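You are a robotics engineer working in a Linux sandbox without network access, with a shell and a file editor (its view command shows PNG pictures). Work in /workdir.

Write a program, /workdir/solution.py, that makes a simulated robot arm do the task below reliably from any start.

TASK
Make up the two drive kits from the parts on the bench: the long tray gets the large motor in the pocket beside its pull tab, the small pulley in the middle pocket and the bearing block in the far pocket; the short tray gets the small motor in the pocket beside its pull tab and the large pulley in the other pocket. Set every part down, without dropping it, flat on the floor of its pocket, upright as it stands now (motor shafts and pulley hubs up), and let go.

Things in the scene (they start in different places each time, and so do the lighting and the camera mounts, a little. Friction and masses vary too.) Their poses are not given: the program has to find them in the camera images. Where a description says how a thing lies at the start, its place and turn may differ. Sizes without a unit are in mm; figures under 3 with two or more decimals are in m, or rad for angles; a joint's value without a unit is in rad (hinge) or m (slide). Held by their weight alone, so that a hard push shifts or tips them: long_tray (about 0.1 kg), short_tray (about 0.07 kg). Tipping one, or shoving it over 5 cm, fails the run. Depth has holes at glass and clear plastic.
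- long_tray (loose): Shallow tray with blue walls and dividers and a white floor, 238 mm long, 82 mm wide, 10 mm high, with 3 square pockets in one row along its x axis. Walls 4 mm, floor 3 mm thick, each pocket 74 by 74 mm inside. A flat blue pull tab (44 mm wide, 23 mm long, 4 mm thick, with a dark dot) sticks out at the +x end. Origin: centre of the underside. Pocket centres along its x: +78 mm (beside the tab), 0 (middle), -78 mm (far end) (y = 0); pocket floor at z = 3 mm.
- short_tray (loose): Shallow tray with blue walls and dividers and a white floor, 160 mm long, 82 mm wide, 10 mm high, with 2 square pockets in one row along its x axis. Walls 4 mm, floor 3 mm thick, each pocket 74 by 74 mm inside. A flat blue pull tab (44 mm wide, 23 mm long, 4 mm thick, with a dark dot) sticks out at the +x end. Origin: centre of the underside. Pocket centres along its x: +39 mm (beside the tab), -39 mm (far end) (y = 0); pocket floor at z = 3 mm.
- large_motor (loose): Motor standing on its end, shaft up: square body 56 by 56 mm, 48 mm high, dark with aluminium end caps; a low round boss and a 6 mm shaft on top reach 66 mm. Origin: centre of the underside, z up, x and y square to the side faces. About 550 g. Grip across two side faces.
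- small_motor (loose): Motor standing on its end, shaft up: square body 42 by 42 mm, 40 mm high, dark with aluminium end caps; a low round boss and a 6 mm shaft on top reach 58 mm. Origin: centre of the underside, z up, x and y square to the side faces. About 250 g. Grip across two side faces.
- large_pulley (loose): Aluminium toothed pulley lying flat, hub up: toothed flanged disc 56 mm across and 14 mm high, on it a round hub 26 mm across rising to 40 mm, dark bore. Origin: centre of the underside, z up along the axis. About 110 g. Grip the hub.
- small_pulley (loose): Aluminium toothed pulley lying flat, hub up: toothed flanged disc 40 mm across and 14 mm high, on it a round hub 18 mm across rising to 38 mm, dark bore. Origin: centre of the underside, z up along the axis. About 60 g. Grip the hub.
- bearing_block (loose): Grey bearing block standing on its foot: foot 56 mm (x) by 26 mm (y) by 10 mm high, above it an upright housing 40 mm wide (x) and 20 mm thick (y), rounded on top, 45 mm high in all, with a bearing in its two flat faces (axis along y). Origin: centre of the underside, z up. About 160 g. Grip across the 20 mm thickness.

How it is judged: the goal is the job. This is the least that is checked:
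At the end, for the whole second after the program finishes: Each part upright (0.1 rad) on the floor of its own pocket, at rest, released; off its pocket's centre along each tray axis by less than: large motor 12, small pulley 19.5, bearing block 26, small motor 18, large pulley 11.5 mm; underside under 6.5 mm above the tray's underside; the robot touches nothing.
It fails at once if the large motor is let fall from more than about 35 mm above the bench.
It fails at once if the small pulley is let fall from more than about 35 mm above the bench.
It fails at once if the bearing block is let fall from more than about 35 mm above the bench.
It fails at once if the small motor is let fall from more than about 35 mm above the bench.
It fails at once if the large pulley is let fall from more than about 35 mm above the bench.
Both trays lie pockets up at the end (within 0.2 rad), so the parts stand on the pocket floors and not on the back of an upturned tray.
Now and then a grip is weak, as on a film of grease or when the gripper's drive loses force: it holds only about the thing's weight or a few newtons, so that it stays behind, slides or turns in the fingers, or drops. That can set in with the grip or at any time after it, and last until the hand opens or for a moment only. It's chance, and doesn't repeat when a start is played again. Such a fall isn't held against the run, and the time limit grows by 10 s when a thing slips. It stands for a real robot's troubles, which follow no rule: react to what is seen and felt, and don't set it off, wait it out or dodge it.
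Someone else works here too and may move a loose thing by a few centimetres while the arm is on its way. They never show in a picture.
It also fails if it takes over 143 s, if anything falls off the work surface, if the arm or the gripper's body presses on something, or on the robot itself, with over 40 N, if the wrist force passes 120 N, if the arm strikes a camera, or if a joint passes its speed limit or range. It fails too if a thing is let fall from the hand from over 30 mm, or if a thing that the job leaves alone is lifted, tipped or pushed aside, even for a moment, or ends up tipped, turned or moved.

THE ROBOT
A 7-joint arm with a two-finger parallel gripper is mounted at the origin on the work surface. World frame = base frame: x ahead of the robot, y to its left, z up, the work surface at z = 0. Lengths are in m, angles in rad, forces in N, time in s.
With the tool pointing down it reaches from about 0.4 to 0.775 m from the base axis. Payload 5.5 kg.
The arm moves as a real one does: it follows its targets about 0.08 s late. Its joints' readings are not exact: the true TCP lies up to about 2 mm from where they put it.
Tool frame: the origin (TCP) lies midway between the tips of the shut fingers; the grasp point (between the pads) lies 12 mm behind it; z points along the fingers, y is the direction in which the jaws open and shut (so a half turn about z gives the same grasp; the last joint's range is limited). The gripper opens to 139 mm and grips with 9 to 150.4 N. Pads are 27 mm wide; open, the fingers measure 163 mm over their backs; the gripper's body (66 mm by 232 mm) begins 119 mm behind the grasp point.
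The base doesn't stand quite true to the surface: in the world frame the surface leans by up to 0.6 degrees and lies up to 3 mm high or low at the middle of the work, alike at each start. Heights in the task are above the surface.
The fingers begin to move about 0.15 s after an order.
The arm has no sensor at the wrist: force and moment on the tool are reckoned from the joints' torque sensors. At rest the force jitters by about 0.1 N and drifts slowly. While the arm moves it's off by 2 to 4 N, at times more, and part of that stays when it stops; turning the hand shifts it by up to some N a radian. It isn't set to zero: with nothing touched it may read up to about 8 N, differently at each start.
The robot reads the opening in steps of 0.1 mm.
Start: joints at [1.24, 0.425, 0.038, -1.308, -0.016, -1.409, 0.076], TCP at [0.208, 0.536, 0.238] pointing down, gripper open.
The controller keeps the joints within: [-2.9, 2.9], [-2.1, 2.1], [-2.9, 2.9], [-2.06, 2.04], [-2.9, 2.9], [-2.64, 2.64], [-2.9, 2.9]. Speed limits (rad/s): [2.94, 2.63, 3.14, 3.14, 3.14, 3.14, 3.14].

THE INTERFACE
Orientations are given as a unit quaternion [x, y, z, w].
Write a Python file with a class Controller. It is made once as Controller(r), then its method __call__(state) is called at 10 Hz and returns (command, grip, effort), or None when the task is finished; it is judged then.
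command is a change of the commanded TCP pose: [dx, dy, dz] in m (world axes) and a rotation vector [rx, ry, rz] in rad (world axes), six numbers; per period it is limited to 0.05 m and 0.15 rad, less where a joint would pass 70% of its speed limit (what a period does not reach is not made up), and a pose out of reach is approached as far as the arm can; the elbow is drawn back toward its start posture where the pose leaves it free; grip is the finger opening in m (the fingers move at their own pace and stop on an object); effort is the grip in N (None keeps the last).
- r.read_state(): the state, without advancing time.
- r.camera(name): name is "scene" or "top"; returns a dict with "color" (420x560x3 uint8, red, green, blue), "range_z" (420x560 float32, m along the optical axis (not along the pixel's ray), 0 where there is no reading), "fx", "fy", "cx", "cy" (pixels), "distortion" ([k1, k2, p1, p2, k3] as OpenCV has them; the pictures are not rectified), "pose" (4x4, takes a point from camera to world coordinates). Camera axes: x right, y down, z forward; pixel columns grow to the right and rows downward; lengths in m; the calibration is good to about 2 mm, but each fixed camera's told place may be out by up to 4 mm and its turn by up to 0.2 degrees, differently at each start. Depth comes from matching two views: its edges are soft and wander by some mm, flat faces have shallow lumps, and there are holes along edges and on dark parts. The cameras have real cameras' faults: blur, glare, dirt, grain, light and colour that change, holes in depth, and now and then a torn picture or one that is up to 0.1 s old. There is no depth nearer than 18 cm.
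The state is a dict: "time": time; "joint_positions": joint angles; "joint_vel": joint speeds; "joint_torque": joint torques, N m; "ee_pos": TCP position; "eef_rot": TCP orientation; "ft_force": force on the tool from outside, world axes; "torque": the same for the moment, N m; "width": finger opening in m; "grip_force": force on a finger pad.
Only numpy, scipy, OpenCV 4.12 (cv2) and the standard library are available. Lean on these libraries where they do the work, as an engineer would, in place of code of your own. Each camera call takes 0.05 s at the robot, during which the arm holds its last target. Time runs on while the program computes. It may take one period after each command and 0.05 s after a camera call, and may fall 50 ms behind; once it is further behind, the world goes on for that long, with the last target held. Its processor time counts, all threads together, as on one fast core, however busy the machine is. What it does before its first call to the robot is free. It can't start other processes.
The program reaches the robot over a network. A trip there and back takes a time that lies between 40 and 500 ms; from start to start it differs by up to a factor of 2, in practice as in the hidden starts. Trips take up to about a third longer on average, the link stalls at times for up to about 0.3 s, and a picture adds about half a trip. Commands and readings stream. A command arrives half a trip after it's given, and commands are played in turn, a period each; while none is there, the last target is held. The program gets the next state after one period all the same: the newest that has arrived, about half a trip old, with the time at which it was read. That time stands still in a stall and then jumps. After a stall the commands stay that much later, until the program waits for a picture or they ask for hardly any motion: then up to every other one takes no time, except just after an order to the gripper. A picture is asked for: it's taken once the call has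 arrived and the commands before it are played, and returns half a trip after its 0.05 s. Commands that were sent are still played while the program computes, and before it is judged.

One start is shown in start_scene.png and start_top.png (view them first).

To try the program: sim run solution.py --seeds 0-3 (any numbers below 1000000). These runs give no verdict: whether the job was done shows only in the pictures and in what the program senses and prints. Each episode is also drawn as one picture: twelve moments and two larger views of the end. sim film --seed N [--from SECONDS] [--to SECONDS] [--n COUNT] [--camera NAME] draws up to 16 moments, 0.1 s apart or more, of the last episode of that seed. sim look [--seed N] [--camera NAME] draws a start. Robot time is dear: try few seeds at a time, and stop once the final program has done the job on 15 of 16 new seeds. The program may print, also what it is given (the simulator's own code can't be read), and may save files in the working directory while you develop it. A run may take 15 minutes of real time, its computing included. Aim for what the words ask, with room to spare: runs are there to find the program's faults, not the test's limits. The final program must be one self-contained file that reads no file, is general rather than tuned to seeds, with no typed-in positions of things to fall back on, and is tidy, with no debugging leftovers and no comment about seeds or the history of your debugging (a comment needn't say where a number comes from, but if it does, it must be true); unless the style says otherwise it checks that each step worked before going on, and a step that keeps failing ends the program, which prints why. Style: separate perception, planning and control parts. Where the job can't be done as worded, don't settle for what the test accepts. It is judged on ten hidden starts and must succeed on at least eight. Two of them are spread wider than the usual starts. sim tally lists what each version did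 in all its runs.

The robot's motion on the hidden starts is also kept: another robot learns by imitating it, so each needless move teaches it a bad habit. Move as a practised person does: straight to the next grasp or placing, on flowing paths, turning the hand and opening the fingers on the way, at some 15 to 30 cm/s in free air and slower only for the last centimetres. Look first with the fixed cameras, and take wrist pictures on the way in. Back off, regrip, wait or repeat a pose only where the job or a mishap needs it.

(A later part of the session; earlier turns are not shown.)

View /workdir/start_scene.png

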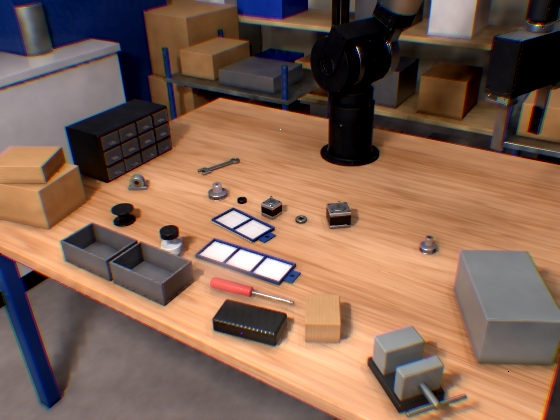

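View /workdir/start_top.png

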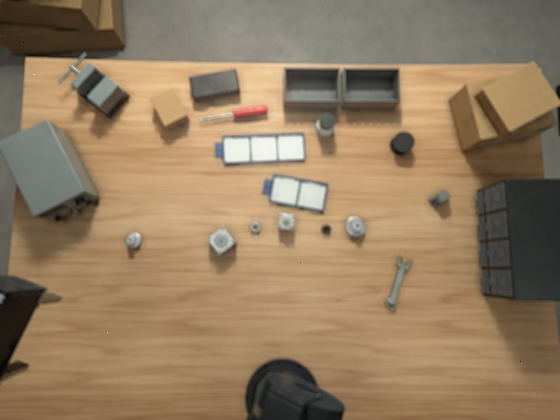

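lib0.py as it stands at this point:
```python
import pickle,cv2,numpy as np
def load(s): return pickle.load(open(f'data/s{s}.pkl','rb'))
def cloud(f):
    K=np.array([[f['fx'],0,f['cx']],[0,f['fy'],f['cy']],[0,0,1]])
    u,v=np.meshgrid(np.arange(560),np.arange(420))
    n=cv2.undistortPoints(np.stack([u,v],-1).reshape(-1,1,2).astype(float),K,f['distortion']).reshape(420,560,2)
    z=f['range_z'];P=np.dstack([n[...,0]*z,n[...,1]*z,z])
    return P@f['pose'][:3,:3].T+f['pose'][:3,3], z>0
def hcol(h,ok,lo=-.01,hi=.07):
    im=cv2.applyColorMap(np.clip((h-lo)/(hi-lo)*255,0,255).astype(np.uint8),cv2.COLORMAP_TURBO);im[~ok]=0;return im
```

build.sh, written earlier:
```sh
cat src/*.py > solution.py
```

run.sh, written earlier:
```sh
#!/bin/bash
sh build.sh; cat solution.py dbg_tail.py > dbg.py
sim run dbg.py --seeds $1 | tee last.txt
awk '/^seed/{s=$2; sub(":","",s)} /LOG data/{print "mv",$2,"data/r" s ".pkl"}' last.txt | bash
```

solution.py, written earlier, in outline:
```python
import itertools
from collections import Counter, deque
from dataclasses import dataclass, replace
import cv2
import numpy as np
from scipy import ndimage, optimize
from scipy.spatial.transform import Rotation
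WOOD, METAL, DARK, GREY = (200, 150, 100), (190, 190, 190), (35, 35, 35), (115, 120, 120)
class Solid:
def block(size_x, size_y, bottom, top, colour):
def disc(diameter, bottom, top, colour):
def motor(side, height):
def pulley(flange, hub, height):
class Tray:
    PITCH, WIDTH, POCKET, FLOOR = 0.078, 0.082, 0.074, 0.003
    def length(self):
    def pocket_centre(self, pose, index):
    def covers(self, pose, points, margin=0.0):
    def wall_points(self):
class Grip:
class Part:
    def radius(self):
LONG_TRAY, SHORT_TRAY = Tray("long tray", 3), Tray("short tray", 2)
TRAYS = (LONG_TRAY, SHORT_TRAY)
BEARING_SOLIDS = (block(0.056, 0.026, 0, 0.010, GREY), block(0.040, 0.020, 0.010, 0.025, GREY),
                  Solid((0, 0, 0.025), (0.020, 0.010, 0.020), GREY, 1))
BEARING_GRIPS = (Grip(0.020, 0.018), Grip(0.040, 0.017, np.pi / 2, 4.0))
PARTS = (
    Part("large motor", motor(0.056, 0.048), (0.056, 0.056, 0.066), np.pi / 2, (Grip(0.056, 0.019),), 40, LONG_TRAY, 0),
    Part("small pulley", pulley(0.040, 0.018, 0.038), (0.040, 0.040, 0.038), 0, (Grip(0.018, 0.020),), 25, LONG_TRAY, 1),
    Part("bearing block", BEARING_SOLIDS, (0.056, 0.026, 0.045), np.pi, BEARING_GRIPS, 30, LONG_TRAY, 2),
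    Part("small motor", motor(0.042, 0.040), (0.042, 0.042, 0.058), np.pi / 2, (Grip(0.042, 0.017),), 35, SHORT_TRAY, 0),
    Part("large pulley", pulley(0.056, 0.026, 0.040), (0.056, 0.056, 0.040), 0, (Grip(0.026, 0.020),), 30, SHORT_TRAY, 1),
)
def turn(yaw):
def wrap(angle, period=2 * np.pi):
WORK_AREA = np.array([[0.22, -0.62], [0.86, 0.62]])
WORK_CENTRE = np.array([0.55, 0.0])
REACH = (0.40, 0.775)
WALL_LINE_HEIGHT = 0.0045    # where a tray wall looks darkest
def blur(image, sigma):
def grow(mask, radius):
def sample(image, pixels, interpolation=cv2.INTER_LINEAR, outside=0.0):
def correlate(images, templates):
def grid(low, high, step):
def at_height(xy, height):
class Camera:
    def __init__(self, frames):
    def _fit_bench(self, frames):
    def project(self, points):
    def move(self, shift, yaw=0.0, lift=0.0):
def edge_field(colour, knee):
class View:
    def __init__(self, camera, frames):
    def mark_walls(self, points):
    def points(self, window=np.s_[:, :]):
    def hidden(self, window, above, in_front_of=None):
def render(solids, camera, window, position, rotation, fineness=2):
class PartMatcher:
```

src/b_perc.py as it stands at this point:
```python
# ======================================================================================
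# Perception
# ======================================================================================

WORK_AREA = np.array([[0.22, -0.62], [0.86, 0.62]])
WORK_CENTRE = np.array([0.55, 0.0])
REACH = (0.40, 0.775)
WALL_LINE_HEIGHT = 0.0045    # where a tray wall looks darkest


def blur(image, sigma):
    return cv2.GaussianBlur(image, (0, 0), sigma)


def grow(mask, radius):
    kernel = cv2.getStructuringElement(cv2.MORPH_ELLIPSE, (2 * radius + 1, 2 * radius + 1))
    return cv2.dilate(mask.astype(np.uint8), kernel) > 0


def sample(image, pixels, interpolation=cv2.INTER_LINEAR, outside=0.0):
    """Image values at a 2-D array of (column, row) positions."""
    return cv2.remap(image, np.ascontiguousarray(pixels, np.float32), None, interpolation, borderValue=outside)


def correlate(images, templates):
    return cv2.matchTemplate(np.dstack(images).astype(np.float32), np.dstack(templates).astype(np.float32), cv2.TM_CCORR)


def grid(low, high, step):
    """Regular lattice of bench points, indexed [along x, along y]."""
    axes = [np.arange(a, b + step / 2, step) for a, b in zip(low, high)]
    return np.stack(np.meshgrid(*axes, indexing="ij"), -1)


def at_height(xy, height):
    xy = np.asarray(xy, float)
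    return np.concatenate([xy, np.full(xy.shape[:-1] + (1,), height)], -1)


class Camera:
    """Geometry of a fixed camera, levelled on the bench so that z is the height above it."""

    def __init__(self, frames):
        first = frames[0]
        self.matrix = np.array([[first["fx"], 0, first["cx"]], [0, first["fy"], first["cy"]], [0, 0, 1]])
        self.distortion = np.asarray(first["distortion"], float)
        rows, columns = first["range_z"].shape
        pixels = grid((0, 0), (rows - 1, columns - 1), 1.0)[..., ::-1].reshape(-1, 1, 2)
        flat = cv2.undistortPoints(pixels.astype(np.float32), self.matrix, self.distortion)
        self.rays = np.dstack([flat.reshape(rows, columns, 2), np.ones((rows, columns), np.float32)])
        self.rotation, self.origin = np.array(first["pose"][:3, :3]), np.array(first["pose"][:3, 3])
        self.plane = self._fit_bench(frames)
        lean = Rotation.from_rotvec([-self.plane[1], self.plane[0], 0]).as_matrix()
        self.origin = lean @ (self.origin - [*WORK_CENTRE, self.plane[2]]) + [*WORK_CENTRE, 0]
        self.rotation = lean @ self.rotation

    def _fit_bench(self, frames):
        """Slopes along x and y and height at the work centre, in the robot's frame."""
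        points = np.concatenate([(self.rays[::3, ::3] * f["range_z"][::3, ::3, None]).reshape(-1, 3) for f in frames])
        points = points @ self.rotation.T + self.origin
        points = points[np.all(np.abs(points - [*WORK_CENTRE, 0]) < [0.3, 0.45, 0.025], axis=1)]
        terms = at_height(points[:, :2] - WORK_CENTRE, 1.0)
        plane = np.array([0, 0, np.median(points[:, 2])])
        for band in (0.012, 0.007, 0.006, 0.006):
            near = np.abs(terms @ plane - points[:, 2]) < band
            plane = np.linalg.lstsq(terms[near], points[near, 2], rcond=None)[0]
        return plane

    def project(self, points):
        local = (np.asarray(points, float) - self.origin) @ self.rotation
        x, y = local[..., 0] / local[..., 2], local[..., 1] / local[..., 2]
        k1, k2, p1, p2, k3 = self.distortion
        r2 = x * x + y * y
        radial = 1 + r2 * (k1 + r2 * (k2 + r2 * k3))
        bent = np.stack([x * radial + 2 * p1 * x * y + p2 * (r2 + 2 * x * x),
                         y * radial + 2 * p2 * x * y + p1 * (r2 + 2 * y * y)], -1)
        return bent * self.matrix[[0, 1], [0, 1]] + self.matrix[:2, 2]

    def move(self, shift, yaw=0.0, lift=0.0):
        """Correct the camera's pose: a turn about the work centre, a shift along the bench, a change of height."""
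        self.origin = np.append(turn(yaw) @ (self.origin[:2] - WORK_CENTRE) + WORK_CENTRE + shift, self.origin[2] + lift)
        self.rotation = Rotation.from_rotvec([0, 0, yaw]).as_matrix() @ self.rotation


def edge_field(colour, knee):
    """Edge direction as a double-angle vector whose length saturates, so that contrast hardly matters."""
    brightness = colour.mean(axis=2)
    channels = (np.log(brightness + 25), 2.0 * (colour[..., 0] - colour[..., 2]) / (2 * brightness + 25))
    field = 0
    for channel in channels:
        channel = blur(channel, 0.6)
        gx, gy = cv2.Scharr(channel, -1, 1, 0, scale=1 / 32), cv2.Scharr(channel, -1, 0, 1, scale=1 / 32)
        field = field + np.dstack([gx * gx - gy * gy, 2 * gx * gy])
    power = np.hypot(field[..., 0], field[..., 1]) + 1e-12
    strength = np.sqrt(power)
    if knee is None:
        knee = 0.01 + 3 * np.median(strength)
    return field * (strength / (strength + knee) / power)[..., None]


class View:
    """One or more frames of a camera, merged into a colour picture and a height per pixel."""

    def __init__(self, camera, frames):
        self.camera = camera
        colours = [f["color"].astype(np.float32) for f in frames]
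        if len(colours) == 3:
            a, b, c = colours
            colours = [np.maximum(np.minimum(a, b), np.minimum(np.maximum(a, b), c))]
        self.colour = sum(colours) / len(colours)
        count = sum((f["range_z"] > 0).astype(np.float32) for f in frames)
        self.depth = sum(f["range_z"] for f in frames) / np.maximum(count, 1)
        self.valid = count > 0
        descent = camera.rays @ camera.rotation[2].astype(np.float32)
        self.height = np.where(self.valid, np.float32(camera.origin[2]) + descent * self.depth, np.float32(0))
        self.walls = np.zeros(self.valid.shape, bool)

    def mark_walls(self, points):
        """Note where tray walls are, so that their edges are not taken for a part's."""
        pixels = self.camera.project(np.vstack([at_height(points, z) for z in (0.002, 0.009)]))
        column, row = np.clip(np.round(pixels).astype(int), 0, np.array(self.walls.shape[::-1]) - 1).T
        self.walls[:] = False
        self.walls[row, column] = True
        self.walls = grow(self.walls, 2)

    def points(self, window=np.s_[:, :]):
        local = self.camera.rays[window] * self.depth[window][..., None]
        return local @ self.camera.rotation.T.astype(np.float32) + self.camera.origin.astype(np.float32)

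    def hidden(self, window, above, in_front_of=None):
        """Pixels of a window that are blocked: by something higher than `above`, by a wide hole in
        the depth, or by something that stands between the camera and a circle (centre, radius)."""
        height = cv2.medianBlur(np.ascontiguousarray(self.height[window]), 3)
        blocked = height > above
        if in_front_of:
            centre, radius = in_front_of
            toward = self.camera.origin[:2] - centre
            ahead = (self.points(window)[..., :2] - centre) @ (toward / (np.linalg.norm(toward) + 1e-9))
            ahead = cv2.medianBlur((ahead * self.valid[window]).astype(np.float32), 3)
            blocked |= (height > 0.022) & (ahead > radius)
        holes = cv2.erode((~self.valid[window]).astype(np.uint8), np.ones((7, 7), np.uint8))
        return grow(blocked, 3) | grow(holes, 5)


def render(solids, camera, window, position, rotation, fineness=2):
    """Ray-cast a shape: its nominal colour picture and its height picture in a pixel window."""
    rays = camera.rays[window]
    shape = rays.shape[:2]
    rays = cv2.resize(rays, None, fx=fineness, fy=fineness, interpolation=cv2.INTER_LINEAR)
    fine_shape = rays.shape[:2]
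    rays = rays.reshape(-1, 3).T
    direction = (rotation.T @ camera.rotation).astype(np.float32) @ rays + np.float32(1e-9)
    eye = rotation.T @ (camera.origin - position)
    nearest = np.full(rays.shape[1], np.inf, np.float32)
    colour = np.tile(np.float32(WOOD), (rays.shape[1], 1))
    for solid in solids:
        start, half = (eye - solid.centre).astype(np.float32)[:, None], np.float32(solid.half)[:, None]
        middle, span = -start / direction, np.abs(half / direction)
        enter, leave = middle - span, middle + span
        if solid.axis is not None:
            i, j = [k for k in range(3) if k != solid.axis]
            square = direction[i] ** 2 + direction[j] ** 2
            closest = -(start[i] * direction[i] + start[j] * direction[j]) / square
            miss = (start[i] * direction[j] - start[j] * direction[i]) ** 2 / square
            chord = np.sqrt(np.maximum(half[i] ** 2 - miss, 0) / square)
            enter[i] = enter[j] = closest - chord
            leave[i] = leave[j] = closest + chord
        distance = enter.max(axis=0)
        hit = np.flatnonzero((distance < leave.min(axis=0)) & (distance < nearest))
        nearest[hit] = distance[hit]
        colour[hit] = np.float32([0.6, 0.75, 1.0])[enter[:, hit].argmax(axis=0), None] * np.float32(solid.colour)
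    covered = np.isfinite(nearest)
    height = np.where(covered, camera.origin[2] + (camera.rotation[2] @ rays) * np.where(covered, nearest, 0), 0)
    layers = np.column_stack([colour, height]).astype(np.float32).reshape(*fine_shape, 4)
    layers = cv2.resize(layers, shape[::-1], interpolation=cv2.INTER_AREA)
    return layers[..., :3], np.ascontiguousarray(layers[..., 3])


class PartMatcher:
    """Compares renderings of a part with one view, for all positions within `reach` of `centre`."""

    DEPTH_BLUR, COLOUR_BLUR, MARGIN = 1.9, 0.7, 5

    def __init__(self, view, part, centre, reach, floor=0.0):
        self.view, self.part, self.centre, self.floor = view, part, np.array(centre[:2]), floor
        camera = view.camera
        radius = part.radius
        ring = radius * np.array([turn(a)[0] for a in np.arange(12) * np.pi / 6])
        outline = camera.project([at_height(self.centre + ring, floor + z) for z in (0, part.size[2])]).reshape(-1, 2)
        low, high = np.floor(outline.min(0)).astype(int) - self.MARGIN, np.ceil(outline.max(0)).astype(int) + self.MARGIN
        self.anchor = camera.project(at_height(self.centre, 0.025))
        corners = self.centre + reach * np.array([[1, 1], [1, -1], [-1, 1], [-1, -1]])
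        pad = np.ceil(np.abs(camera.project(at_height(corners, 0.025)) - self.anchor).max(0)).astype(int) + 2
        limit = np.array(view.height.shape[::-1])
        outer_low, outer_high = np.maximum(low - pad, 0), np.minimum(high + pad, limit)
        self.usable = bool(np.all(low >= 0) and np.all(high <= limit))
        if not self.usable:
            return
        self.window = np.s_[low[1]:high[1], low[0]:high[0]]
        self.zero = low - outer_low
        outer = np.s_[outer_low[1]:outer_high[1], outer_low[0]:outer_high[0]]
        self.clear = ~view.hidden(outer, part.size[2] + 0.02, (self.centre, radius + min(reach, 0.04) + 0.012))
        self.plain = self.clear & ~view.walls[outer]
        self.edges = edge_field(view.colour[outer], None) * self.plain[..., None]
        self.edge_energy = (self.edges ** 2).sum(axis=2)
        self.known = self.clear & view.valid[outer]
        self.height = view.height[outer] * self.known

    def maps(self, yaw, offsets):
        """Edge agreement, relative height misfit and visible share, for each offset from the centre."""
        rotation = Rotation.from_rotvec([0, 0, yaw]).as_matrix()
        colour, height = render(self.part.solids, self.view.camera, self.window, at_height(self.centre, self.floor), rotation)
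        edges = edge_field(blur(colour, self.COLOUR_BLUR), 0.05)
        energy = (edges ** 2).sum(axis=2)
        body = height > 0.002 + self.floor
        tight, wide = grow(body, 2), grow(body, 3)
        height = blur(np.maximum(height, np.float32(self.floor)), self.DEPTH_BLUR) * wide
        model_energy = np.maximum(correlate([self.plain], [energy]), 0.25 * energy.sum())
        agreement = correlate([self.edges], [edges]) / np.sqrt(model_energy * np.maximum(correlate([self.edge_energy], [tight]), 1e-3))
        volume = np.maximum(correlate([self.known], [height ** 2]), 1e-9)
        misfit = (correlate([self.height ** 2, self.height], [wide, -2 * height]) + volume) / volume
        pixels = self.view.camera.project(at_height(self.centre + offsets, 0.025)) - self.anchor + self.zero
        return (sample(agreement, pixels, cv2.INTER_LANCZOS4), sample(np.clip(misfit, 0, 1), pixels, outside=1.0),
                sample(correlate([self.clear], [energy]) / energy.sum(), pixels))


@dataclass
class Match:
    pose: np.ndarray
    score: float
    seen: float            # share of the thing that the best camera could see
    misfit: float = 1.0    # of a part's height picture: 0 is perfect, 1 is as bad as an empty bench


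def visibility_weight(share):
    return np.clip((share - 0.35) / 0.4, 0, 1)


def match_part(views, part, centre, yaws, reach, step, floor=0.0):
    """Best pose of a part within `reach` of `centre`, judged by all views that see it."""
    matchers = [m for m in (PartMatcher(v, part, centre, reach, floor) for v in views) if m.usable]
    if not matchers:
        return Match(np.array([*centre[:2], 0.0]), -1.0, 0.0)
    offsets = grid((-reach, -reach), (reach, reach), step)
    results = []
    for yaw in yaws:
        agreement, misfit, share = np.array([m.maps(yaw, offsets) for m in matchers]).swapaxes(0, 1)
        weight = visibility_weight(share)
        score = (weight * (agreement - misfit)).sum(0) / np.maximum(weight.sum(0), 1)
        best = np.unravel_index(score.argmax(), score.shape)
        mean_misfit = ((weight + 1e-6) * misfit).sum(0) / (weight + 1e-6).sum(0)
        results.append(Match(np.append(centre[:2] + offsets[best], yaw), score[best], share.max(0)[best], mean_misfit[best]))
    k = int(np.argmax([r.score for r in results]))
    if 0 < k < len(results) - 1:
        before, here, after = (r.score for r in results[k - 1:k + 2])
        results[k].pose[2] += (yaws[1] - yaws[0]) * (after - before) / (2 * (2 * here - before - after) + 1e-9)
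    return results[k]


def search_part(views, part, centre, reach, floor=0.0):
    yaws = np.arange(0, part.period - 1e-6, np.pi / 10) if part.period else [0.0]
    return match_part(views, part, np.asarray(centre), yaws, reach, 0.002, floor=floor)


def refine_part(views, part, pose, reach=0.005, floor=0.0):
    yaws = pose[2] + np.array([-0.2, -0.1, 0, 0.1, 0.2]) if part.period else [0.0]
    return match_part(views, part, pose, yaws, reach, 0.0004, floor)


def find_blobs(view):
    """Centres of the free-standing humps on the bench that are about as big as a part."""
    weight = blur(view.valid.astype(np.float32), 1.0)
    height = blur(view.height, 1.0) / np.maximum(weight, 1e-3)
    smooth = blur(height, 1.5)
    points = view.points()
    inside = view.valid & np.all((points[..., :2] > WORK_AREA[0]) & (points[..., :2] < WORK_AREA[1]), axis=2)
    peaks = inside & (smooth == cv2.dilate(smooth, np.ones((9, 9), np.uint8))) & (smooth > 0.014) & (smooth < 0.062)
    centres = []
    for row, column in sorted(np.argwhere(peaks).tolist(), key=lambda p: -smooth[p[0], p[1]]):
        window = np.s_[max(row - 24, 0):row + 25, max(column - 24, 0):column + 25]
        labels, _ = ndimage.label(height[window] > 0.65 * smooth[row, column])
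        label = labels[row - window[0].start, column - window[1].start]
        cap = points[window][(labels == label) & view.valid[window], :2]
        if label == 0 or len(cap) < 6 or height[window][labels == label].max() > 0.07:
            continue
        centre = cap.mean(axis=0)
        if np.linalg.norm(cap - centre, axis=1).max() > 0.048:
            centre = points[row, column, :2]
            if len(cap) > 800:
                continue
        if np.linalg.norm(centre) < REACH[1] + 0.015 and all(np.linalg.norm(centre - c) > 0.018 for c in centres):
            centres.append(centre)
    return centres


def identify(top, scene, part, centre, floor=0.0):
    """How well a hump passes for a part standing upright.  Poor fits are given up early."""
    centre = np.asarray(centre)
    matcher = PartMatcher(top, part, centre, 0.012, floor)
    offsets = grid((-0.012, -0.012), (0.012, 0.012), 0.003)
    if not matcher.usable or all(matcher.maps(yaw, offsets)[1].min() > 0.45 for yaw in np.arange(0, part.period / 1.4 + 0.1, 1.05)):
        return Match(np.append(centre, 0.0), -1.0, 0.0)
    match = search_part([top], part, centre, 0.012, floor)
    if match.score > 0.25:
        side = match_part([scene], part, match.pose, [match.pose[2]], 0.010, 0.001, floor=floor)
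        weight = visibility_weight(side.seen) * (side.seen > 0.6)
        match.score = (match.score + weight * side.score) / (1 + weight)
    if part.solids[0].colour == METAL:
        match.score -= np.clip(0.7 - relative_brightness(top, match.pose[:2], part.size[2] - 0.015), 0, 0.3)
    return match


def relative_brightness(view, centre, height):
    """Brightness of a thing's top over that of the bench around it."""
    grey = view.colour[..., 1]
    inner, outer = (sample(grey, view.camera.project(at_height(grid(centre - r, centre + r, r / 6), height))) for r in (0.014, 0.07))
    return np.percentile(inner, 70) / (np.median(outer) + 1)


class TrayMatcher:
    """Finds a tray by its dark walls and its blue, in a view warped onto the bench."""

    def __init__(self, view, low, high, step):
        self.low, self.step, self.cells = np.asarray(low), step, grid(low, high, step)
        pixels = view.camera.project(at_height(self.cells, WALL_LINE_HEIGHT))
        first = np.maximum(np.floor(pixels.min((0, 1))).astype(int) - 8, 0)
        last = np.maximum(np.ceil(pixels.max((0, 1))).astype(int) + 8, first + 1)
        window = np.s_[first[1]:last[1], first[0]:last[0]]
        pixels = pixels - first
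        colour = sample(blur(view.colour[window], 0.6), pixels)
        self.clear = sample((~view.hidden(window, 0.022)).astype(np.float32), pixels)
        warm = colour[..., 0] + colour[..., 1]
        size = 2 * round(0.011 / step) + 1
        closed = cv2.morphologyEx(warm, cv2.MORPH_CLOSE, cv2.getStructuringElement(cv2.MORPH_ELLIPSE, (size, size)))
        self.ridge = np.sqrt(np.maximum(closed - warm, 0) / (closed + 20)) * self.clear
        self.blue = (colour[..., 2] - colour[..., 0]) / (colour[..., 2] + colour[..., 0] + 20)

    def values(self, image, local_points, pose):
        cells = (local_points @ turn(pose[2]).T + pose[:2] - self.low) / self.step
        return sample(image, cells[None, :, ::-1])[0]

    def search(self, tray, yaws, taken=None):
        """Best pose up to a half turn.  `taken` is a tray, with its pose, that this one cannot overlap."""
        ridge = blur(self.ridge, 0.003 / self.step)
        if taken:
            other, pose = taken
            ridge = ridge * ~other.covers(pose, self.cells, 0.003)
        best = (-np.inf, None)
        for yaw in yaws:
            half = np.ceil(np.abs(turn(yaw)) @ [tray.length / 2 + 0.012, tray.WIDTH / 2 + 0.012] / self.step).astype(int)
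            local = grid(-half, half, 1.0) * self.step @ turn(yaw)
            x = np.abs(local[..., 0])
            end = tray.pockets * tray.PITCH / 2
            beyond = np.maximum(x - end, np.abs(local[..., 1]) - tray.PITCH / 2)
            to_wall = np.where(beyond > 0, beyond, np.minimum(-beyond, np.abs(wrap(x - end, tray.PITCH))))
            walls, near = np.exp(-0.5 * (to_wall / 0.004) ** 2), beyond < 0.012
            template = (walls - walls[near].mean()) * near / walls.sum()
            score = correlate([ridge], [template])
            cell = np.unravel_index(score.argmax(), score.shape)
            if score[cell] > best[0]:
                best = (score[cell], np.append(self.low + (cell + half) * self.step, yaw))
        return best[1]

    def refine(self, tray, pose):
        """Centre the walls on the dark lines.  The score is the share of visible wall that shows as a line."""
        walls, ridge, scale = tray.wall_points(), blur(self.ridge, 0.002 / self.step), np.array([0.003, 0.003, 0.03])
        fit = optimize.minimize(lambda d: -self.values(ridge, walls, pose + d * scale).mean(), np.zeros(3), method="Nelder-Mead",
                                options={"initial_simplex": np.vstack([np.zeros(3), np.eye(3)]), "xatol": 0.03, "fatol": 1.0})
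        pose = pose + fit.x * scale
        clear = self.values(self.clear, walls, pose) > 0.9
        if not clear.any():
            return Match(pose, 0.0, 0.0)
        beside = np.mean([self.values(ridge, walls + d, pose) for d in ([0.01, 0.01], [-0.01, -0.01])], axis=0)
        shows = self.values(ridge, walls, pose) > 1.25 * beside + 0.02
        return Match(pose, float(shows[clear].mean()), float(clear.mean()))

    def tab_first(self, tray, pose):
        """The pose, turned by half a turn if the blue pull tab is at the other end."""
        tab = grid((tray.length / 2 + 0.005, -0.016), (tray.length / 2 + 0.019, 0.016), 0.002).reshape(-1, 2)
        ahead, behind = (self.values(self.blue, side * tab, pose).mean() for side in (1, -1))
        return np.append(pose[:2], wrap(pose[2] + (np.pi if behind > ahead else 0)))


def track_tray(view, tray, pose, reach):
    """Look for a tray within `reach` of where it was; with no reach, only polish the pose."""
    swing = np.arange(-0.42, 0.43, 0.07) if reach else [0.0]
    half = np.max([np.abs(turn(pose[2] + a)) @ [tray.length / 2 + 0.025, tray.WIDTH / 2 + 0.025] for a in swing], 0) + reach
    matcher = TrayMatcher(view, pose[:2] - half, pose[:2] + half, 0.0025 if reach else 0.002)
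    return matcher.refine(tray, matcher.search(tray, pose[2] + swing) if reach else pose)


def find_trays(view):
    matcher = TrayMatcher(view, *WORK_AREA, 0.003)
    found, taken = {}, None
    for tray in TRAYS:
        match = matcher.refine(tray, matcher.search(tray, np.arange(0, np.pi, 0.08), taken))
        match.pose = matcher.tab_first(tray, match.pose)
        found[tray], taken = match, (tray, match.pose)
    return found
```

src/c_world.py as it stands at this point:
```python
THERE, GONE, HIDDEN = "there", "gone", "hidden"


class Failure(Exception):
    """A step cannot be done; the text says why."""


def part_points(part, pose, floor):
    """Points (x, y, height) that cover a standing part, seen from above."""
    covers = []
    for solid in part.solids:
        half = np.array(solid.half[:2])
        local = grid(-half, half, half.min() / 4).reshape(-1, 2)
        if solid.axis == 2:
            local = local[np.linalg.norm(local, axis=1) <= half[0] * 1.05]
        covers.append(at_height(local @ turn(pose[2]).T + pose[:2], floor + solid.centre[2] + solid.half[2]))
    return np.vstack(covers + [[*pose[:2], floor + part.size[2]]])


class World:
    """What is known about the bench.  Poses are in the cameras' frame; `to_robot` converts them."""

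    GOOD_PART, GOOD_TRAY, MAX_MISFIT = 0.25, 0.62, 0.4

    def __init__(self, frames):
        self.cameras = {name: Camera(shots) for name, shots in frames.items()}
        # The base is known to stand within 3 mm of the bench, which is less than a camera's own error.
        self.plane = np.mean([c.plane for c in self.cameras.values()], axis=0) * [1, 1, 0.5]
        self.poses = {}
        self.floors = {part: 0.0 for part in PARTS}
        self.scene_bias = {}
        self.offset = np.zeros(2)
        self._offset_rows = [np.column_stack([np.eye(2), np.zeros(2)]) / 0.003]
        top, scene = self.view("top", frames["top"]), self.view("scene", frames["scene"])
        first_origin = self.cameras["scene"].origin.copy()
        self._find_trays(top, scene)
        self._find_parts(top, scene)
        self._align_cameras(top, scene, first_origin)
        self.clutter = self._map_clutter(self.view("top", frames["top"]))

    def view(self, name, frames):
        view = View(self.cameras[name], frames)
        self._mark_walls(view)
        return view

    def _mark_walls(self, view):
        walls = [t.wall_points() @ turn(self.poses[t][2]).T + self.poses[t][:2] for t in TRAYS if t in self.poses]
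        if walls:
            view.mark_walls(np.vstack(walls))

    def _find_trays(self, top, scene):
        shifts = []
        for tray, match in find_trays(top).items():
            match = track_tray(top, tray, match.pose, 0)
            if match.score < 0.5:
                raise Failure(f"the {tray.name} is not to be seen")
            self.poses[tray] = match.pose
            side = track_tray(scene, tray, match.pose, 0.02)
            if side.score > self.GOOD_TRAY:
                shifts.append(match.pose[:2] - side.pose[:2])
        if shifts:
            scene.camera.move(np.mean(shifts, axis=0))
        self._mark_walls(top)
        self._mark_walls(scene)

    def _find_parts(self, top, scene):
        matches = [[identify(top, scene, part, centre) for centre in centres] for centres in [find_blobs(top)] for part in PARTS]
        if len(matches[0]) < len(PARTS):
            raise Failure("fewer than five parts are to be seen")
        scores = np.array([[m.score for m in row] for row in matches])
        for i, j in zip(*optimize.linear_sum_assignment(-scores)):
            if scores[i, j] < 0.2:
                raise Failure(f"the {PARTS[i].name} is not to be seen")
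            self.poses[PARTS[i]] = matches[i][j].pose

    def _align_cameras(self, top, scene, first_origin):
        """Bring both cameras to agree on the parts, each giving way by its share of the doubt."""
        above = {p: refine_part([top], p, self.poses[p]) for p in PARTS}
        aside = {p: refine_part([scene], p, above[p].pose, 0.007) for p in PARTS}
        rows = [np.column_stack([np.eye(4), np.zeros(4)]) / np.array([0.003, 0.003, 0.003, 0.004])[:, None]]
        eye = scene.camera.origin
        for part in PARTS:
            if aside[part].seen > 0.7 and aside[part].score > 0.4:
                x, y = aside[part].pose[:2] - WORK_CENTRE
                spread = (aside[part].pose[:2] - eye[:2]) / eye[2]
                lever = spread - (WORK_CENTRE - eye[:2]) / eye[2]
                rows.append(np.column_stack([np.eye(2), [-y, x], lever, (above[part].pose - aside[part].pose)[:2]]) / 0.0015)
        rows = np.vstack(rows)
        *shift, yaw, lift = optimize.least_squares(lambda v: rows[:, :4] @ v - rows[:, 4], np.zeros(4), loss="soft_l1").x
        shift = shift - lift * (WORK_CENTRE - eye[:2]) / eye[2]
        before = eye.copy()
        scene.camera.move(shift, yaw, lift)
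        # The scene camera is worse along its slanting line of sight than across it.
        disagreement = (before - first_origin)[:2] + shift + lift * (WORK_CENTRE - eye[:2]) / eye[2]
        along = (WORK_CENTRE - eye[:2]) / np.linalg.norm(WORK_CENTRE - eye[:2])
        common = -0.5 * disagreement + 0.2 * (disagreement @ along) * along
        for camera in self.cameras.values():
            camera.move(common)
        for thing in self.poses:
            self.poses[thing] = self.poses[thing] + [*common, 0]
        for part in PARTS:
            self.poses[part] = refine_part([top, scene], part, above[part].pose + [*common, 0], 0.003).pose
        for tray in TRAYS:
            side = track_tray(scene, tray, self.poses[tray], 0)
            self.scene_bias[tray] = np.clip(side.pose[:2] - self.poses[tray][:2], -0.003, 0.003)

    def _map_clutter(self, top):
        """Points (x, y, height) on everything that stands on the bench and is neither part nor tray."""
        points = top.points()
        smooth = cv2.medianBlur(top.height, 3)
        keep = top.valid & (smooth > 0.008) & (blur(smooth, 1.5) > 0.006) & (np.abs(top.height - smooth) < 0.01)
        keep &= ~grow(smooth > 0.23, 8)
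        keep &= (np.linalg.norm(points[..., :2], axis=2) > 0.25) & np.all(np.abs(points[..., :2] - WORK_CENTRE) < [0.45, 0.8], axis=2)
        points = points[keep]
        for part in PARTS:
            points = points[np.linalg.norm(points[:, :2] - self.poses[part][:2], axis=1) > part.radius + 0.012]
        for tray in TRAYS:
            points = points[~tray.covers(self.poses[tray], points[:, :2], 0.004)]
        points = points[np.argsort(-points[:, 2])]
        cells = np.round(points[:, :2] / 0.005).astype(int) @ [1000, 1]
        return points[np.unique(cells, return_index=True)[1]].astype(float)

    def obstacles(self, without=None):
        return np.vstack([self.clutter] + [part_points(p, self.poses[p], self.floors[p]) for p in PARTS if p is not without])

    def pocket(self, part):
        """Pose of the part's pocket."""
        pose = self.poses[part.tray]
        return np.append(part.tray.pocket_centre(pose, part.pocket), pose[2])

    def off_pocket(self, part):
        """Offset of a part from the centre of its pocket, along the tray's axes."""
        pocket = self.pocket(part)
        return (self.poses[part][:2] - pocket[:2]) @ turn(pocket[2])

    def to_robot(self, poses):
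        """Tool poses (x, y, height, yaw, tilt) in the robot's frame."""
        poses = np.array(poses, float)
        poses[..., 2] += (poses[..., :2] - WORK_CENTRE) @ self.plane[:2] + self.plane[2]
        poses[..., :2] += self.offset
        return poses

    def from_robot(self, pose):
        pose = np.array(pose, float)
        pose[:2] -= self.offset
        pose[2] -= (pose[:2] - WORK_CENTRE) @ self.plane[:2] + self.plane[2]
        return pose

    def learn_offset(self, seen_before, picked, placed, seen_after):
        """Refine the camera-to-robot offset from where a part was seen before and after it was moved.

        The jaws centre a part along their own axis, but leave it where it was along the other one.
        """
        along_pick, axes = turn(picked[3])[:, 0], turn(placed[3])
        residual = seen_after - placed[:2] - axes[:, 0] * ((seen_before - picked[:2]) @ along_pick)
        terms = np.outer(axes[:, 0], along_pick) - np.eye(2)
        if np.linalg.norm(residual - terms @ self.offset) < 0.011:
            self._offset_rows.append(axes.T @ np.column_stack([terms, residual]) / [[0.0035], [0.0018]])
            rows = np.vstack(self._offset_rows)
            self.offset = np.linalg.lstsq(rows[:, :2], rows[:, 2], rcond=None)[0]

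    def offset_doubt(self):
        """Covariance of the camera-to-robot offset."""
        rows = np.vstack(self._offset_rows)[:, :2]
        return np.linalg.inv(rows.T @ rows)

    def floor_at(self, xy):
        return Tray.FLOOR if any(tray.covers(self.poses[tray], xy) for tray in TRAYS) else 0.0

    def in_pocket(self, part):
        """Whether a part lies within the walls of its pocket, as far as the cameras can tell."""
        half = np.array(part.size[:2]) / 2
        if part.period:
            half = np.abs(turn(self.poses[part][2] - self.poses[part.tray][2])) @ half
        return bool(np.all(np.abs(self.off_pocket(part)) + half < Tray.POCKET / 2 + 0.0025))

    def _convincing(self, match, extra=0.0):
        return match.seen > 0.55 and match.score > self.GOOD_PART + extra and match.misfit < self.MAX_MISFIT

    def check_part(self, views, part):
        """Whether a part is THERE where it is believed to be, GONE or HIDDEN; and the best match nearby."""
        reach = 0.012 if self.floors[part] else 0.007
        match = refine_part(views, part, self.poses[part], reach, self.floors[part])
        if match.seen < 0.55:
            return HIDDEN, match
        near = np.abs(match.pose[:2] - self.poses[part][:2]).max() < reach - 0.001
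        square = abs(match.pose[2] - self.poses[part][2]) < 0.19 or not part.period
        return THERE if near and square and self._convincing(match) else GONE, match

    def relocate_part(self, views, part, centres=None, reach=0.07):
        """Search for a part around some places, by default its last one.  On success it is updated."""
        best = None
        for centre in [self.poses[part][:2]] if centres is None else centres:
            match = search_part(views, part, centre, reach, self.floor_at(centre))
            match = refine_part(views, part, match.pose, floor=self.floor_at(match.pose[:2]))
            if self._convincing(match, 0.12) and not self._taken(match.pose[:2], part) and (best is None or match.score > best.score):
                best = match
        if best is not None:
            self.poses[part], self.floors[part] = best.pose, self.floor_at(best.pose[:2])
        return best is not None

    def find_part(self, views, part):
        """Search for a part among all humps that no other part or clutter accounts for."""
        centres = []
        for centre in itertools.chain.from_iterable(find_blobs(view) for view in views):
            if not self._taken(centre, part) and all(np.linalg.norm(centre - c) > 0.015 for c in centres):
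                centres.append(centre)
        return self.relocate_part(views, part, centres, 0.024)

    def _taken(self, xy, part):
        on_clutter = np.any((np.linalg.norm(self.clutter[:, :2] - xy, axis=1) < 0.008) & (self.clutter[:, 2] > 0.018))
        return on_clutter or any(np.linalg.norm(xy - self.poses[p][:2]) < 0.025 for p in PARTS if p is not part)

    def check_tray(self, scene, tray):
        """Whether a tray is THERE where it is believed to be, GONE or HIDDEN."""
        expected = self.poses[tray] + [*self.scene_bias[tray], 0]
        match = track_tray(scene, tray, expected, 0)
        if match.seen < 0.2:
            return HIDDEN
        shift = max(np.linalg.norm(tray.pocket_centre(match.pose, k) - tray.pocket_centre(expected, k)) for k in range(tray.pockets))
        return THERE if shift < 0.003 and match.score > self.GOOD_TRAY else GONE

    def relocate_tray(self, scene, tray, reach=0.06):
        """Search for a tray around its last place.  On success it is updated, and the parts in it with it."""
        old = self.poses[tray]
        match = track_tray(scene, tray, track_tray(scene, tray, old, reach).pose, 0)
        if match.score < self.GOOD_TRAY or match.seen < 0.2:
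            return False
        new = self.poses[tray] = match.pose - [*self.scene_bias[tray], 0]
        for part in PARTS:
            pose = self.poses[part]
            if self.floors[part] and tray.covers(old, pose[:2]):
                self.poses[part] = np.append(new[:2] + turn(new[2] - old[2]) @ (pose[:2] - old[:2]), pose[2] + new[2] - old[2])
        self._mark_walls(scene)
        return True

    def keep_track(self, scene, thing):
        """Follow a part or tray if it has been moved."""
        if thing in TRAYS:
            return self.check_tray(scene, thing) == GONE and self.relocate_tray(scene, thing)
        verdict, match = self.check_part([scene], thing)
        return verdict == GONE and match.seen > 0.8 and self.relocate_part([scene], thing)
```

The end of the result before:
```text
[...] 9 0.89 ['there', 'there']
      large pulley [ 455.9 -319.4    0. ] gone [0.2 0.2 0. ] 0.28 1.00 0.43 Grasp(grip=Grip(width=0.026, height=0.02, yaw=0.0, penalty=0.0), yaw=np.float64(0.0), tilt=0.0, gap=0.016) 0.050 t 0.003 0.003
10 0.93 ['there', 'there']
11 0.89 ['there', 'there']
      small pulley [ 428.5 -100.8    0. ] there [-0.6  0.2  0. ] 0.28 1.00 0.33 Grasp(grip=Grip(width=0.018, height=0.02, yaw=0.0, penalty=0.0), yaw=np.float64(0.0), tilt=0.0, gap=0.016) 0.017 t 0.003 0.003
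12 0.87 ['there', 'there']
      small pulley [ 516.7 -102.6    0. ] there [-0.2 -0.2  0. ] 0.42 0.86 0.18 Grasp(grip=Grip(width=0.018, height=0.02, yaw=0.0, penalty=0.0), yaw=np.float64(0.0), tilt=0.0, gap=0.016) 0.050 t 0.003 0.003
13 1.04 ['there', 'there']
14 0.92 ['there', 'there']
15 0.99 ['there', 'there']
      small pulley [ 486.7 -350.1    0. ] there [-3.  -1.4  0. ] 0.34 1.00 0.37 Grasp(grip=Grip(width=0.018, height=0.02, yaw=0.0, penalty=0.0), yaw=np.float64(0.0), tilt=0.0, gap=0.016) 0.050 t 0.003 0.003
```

```bash
cd /workdir; cat > t6.py <<'E'
from lib0 import load
from solution import *
import solution,pickle
np.set_printoptions(precision=2,suppress=True,linewidth=200)
W=[]
for s in range(16):
    d=load(s);W.append((World({'top':d['top'],'scene':d['scene'][:2]}),d))
def ev(cam,neg=True):
    rng=np.random.default_rng(0);P=[];N=[]
    for w,d in W:
        for f in d[cam]:
            v=w.view(cam,[f])
            for k,p in enumerate(PARTS):
                m=refine_part([v],p,w.poses[p],.007);P.append((k,m.score+m.misfit,m.misfit,m.score,m.seen,*(m.pose-w.poses[p])[:2]*1e3))
                if neg:
                  a=rng.uniform(0,6.3);q=w.poses[p]+np.append(turn(a)[0]*rng.uniform(.014,.045),0)
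                  m=refine_part([v],p,q,.007)
                  if np.abs(m.pose-q)[:2].max()<.006: N.append((k,m.score+m.misfit,m.misfit,m.score,m.seen))
    return np.array(P),np.array(N)
for b in (1.9,2.4,2.9):
    PartMatcher.DEPTH_BLUR=b
    for cam in('top','scene'):
        P,N=ev(cam,cam=='scene')
        print(b,cam,'misfit median',np.array([np.median(P[P[:,0]==k,2]) for k in range(5)]),'max',np.array([np.max(P[P[:,0]==k,2]) for k in range(5)]),'agree min',np.array([np.min(P[P[:,0]==k,1]) for k in range(5)]),'sd',P[:,5:].std(0),np.sort(P[:,3])[:5])
        if len(N):print('   neg',len(N),'hidden',(N[:,4]<.55).sum(),N[np.argsort(-N[:,3])[:6]].tolist().__repr__()[:0],'\n',N[np.argsort(-N[:,3])[:6]])
E
OMP_NUM_THREADS=1 python3 t6.py
```

```text
1.9 top misfit median [0.03 0.1  0.08 0.05 0.07] max [0.06 0.2  0.14 0.1  0.13] agree min [0.59 0.46 0.51 0.48 0.63] sd [0.44 0.48] [0.32 0.39 0.41 0.45 0.54]
1.9 scene misfit median [0.04 0.17 0.09 0.06 0.11] max [0.19 0.65 0.55 0.24 0.43] agree min [0.55 0.34 0.47 0.56 0.56] sd [1.44 1.11] [0.05 0.1  0.13 0.18 0.19]
   neg 2 hidden 0  
 [[ 2.    0.23  0.79 -0.55  1.  ]
 [ 1.    0.05  0.74 -0.69  1.  ]]
2.4 top misfit median [0.04 0.12 0.1  0.06 0.08] max [0.07 0.2  0.16 0.11 0.14] agree min [0.59 0.46 0.51 0.49 0.63] sd [0.43 0.48] [0.31 0.37 0.38 0.44 0.52]
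2.4 scene misfit median [0.04 0.19 0.1  0.06 0.12] max [0.21 0.72 0.6  0.25 0.48] agree min [0.55 0.34 0.47 0.56 0.56] sd [1.51 1.19] [-0.03  0.02  0.11  0.12  0.13]
   neg 2 hidden 0  
 [[ 2.    0.23  0.77 -0.53  1.  ]
 [ 1.    0.05  0.7  -0.65  1.  ]]
2.9 top misfit median [0.05 0.17 0.16 0.08 0.1 ] max [0.08 0.26 0.24 0.14 0.15] agree min [0.59 0.46 0.51 0.49 0.63] sd [0.43 0.49] [0.27 0.32 0.34 0.42 0.48]
2.9 scene misfit median [0.04 0.24 0.12 0.08 0.14] max [0.23 0.81 0.68 0.27 0.55] agree min [0.55 0.34 0.47 0.56 0.56] sd [1.54 1.27] [-0.11 -0.09  0.02  0.04  0.05]
   neg 1 hidden 0  
 [[ 2.    0.23  0.75 -0.51  1.  ]]
```

```bash
cd /workdir; python3 - <<'E'
def sub(p,*pairs):
    s=open(p).read()
    for a,b in pairs:
        assert s.count(a)==1,(p,a,s.count(a))
        s=s.replace(a,b)
    open(p,'w').write(s)
sub('src/b_perc.py',
('''        self.height = view.height[outer] * self.known
''','''        ground = view.height[outer][self.known & (view.height[outer] < 0.012)]
        lump = np.percentile(ground, 40) - floor if len(ground) > 100 else 0.0
        self.height = (view.height[outer] - np.float32(lump)) * self.known
'''),("MARGIN = 1.9,","MARGIN = 1.8,"))
sub('src/c_world.py',
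("GOOD_PART, GOOD_TRAY, MAX_MISFIT = 0.25, 0.62, 0.4","STILL_THERE, FOUND, GOOD_TRAY = 0.08, 0.3, 0.62    # least scores"),
('''    def _convincing(self, match, extra=0.0):
        return match.seen > 0.55 and match.score > self.GOOD_PART + extra and match.misfit < self.MAX_MISFIT

''',''),
("self._convincing(match) else","match.score > self.STILL_THERE and match.misfit < 0.6 else"),
('''            if self._convincing(match, 0.12) and not self._taken(match.pose[:2], part) and (best is None or match.score > best.score):
''','''            if match.seen > 0.55 and match.score > (best.score if best else self.FOUND) and not self._taken(match.pose[:2], part):
'''),
('''        square = abs(match.pose[2] - self.poses[part][2]) < 0.19 or not part.period
        return THERE if near and square and''','''        return THERE if near and'''))
E
sh build.sh; sed -i 's/(1.9,2.4,2.9)/(1.8,)/' t6.py; OMP_NUM_THREADS=1 python3 t6.py; ./run.sh 2-5
```

```text
1.8 top misfit median [0.03 0.09 0.07 0.04 0.07] max [0.06 0.17 0.15 0.09 0.11] agree min [0.59 0.46 0.48 0.48 0.63] sd [0.38 0.5 ] [0.34 0.35 0.43 0.45 0.54]
1.8 scene misfit median [0.03 0.1  0.06 0.05 0.08] max [0.06 0.33 0.27 0.15 0.17] agree min [0.55 0.37 0.49 0.57 0.56] sd [1.39 1.04] [0.18 0.22 0.24 0.28 0.32]
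   neg 2 hidden 0  
 [[ 2.    0.24  0.86 -0.63  1.  ]
 [ 1.    0.05  0.79 -0.74  1.  ]]
seed 2: ran (35.99 s, 1.18 s of it while the program computed)
  peaks (forces smoothed over 0.04 s; joint_speed as a share of its limit): {'wrist_N': 20.52, 'joint_speed': 0.3}; upsets: ['large_motor was moved 19 mm at 4.8 s']
  printed:
       tray long tray 0.02 [-2.6  6.1  0. ] 0.96 seen 1.00
       tray short tray 0.02 [-3.   6.9 -0.3] 0.98 seen 1.00
       check large motor gone 1 [  7.   -7.  -11.4] 0.44 seen 1.00 mis 0.07
      6.7 s: the large motor has moved
       check small pulley hidden 1 [ 7.  -0.6  0. ] 0.00 seen 0.37 mis 0.41
       touch 0.5
       offset [-1.448  0.563] yaws 69 69
     10.2 s: the large pulley is in its pocket, [ 3.3 -2.9] mm off centre
       touch -0.7
       offset [-2.805  0.188] yaws 101 81
     16.1 s: the small motor is in its pocket, [-0.7 -3.4] mm off centre
       touch -5.3
       offset [-0.879  0.794] yaws 81 81
     23.9 s: the small pulley is in its pocket, [0.9 5.7] mm off centre
       check bearing block hidden 1 [ -7.   -7.  -11.4] 0.00 seen 0.00 mis 1.00
       touch -0.3
       offset [-2.186 -1.6  ] yaws 125 100
     29.9 s: the large motor is in its pocket, [ 0.  -4.8] mm off centre
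       tray short tray 0 [ 0.4 -0.7 -0.7] 1.00 seen 0.37
       touch 0.2
       offset [-2.309 -2.96 ] yaws 23 10
     33.7 s: the bearing block is in its pocket, [2.4 0.5] mm off centre
     33.7 s: both kits are made up
    LOG data/run_1799215889925490.pkl
seed 3: ran (35.09 s, 0.69 s of it while the program computed)
  peaks (forces smoothed over 0.04 s; joint_speed as a share of its limit): {'wrist_N': 28.66, 'joint_speed': 0.24}; upsets: ['large_motor was moved 25 mm at 5.2 s']
  printed:
       tray long tray 0.02 [2.2 2.9 0.1] 0.96 seen 1.00
       check large motor gone 1 [-6.6  7.  11.4] -0.37 seen 0.86 mis 0.61
       check small motor hidden 1 [ 0.6   -1.     0.027] 0.28 seen 0.52 mis 0.09
       touch -1.3
       check large motor gone 1 [-7.   7.  11.4] 0.14 seen 1.00 mis 0.20
      9.9 s: the large motor has moved
       offset [-0.  0.] yaws 69 69
     10.8 s: the small pulley is in its pocket, [ 0.4 -0.7] mm off centre
       check bearing block hidden 1 [ -7.   -7.  -11.4] 0.00 seen 0.00 mis 1.00
       touch 0.1
       offset [-1.698 -1.628] yaws 58 95
     16.7 s: the small motor is in its pocket, [ 0.7 -4.2] mm off centre
       touch 0.9
       offset [-1.191 -1.224] yaws 73 92
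     22.0 s: the large motor is in its pocket, [-4.7  2.3] mm off centre
       check bearing block hidden 1 [ -7.   -7.  -11.4] 0.00 seen 0.00 mis 1.00
       touch 2.2
       grasp bearing block Grasp(grip=Grip(width=0.02, height=0.018, yaw=0.0, penalty=0.0), yaw=np.float64(1.1204642377219827), tilt=0.0, gap=0.016) 0.010112737441092598
       check large pulley there 2 [ -2.      0.8   -91.544] 0.26 seen 1.00 mis 0.17
       offset [-0.722 -0.896] yaws 92 92
     28.3 s: the large pulley is in its pocket, [2.6 1.7] mm off centre
       touch 0.7
       offset [-0.989 -0.938] yaws 64 92
     32.9 s: the bearing block is in its pocket, [-2.7 -0.3] mm off centre
       check large pulley there 2 [-0.8  1.2  0. ] 0.30 seen 1.00 mis 0.13
     32.9 s: both kits are made up
    LOG data/run_1799215884355766.pkl
seed 4: ran (34.9 s, 0.75 s of it while the program computed)
  peaks (forces smoothed over 0.04 s; joint_speed as a share of its limit): {'wrist_N': 18.06, 'joint_speed': 0.29}
  printed:
       check small pulley gone 1 [ 0.2 -1.   0. ] -0.05 seen 1.00 mis 0.44
       check small pulley there 1 [ 1.  -1.8  0. ] 0.24 seen 1.00 mis 0.15
       check large pulley hidden 1 [-7. -7.  0.] 0.00 seen 0.12 mis 1.00
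       touch 0.5
       check small pulley there 1 [0.2 0.2 0. ] 0.31 seen 1.00 mis 0.09
       offset [ 2.413 -0.026] yaws 77 90
     11.6 s: the small motor is in its pocket, [2.8 2.7] mm off centre
       check small pulley hidden 1 [-7. -7.  0.] 0.00 seen 0.01 mis 1.00
       touch 0.9
       check small pulley there 1 [-0.2  0.2  0. ] 0.20 seen 1.00 mis 0.12
       offset [ 1.799 -0.061] yaws 81 90
     16.9 s: the bearing block is in its pocket, [ 3.  -0.9] mm off centre
       check small pulley there 1 [1.4 1.  0. ] 0.30 seen 1.00 mis 0.10
       touch -5.1
       check small pulley there 1 [-0.2 -0.2  0. ] 0.20 seen 1.00 mis 0.18
       offset [ 4.521 -0.048] yaws 90 90
     23.5 s: the large pulley is in its pocket, [-0.1  8.9] mm off centre
       touch 1.1
       check small pulley there 2 [  3.6    -1.6   -89.511] 0.18 seen 1.00 mis 0.09
       offset [ 3.699 -0.052] yaws 90 90
     29.0 s: the small pulley is in its pocket, [-2. -3.] mm off centre
       touch 0.5
       offset [ 4.065 -0.045] yaws 82 90
     32.6 s: the large motor is in its pocket, [-1.1  1.3] mm off centre
       check small pulley there 2 [-2.4 -1.6  0. ] 0.12 seen 1.00 mis 0.09
     32.6 s: both kits are made up
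    LOG data/run_1799215888780410.pkl
seed 5: ran (38.37 s, 0.8 s of it while the program computed)
  peaks (forces smoothed over 0.04 s; joint_speed as a share of its limit): {'wrist_N': 17.69, 'joint_speed': 0.32}
  printed:
       tray long tray 0.02 [ 1.3 -4.7  0.1] 0.97 seen 0.86
       tray short tray 0.02 [-0.2 -2.6  0.2] 0.96 seen 1.00
       check large motor hidden 1 [ 7.    -5.     7.609] 0.04 seen 0.39 mis 0.21
       touch 0.1
       offset [ 0.355 -0.138] yaws 69 69
     10.6 s: the small pulley is in its pocket, [0.8 0.1] mm off centre
       touch 0.3
       offset [-0.301 -0.214] yaws 104 79
     16.6 s: the small motor is in its pocket, [-1.4 -1.9] mm off centre
       touch 0.2
       offset [-0.651 -0.284] yaws 79 79
     22.0 s: the large pulley is in its pocket, [-1.  -1.3] mm off centre
       touch None
     27.5 s: bearing block: it did not touch down at the height of the pocket's floor
     28.4 s: the bearing block stands at [ 0.681 -0.233]
       touch 0.5
       offset [-0.39  -0.071] yaws 38 98
     36.1 s: the large motor is in its pocket, [ 1. -0.] mm off centre
       check large pulley there 2 [-1.6  2.   0. ] 0.34 seen 1.00 mis 0.10
     36.1 s: both kits are made up
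    LOG data/run_1799215892246935.pkl
seed 2 drawn, picture: /workdir/pics/film_22_2.png
seed 3 drawn, picture: /workdir/pics/film_22_3.png
seed 4 drawn, picture: /workdir/pics/film_22_4.png
seed 5 drawn, picture: /workdir/pics/film_22_5.png
4 run
```

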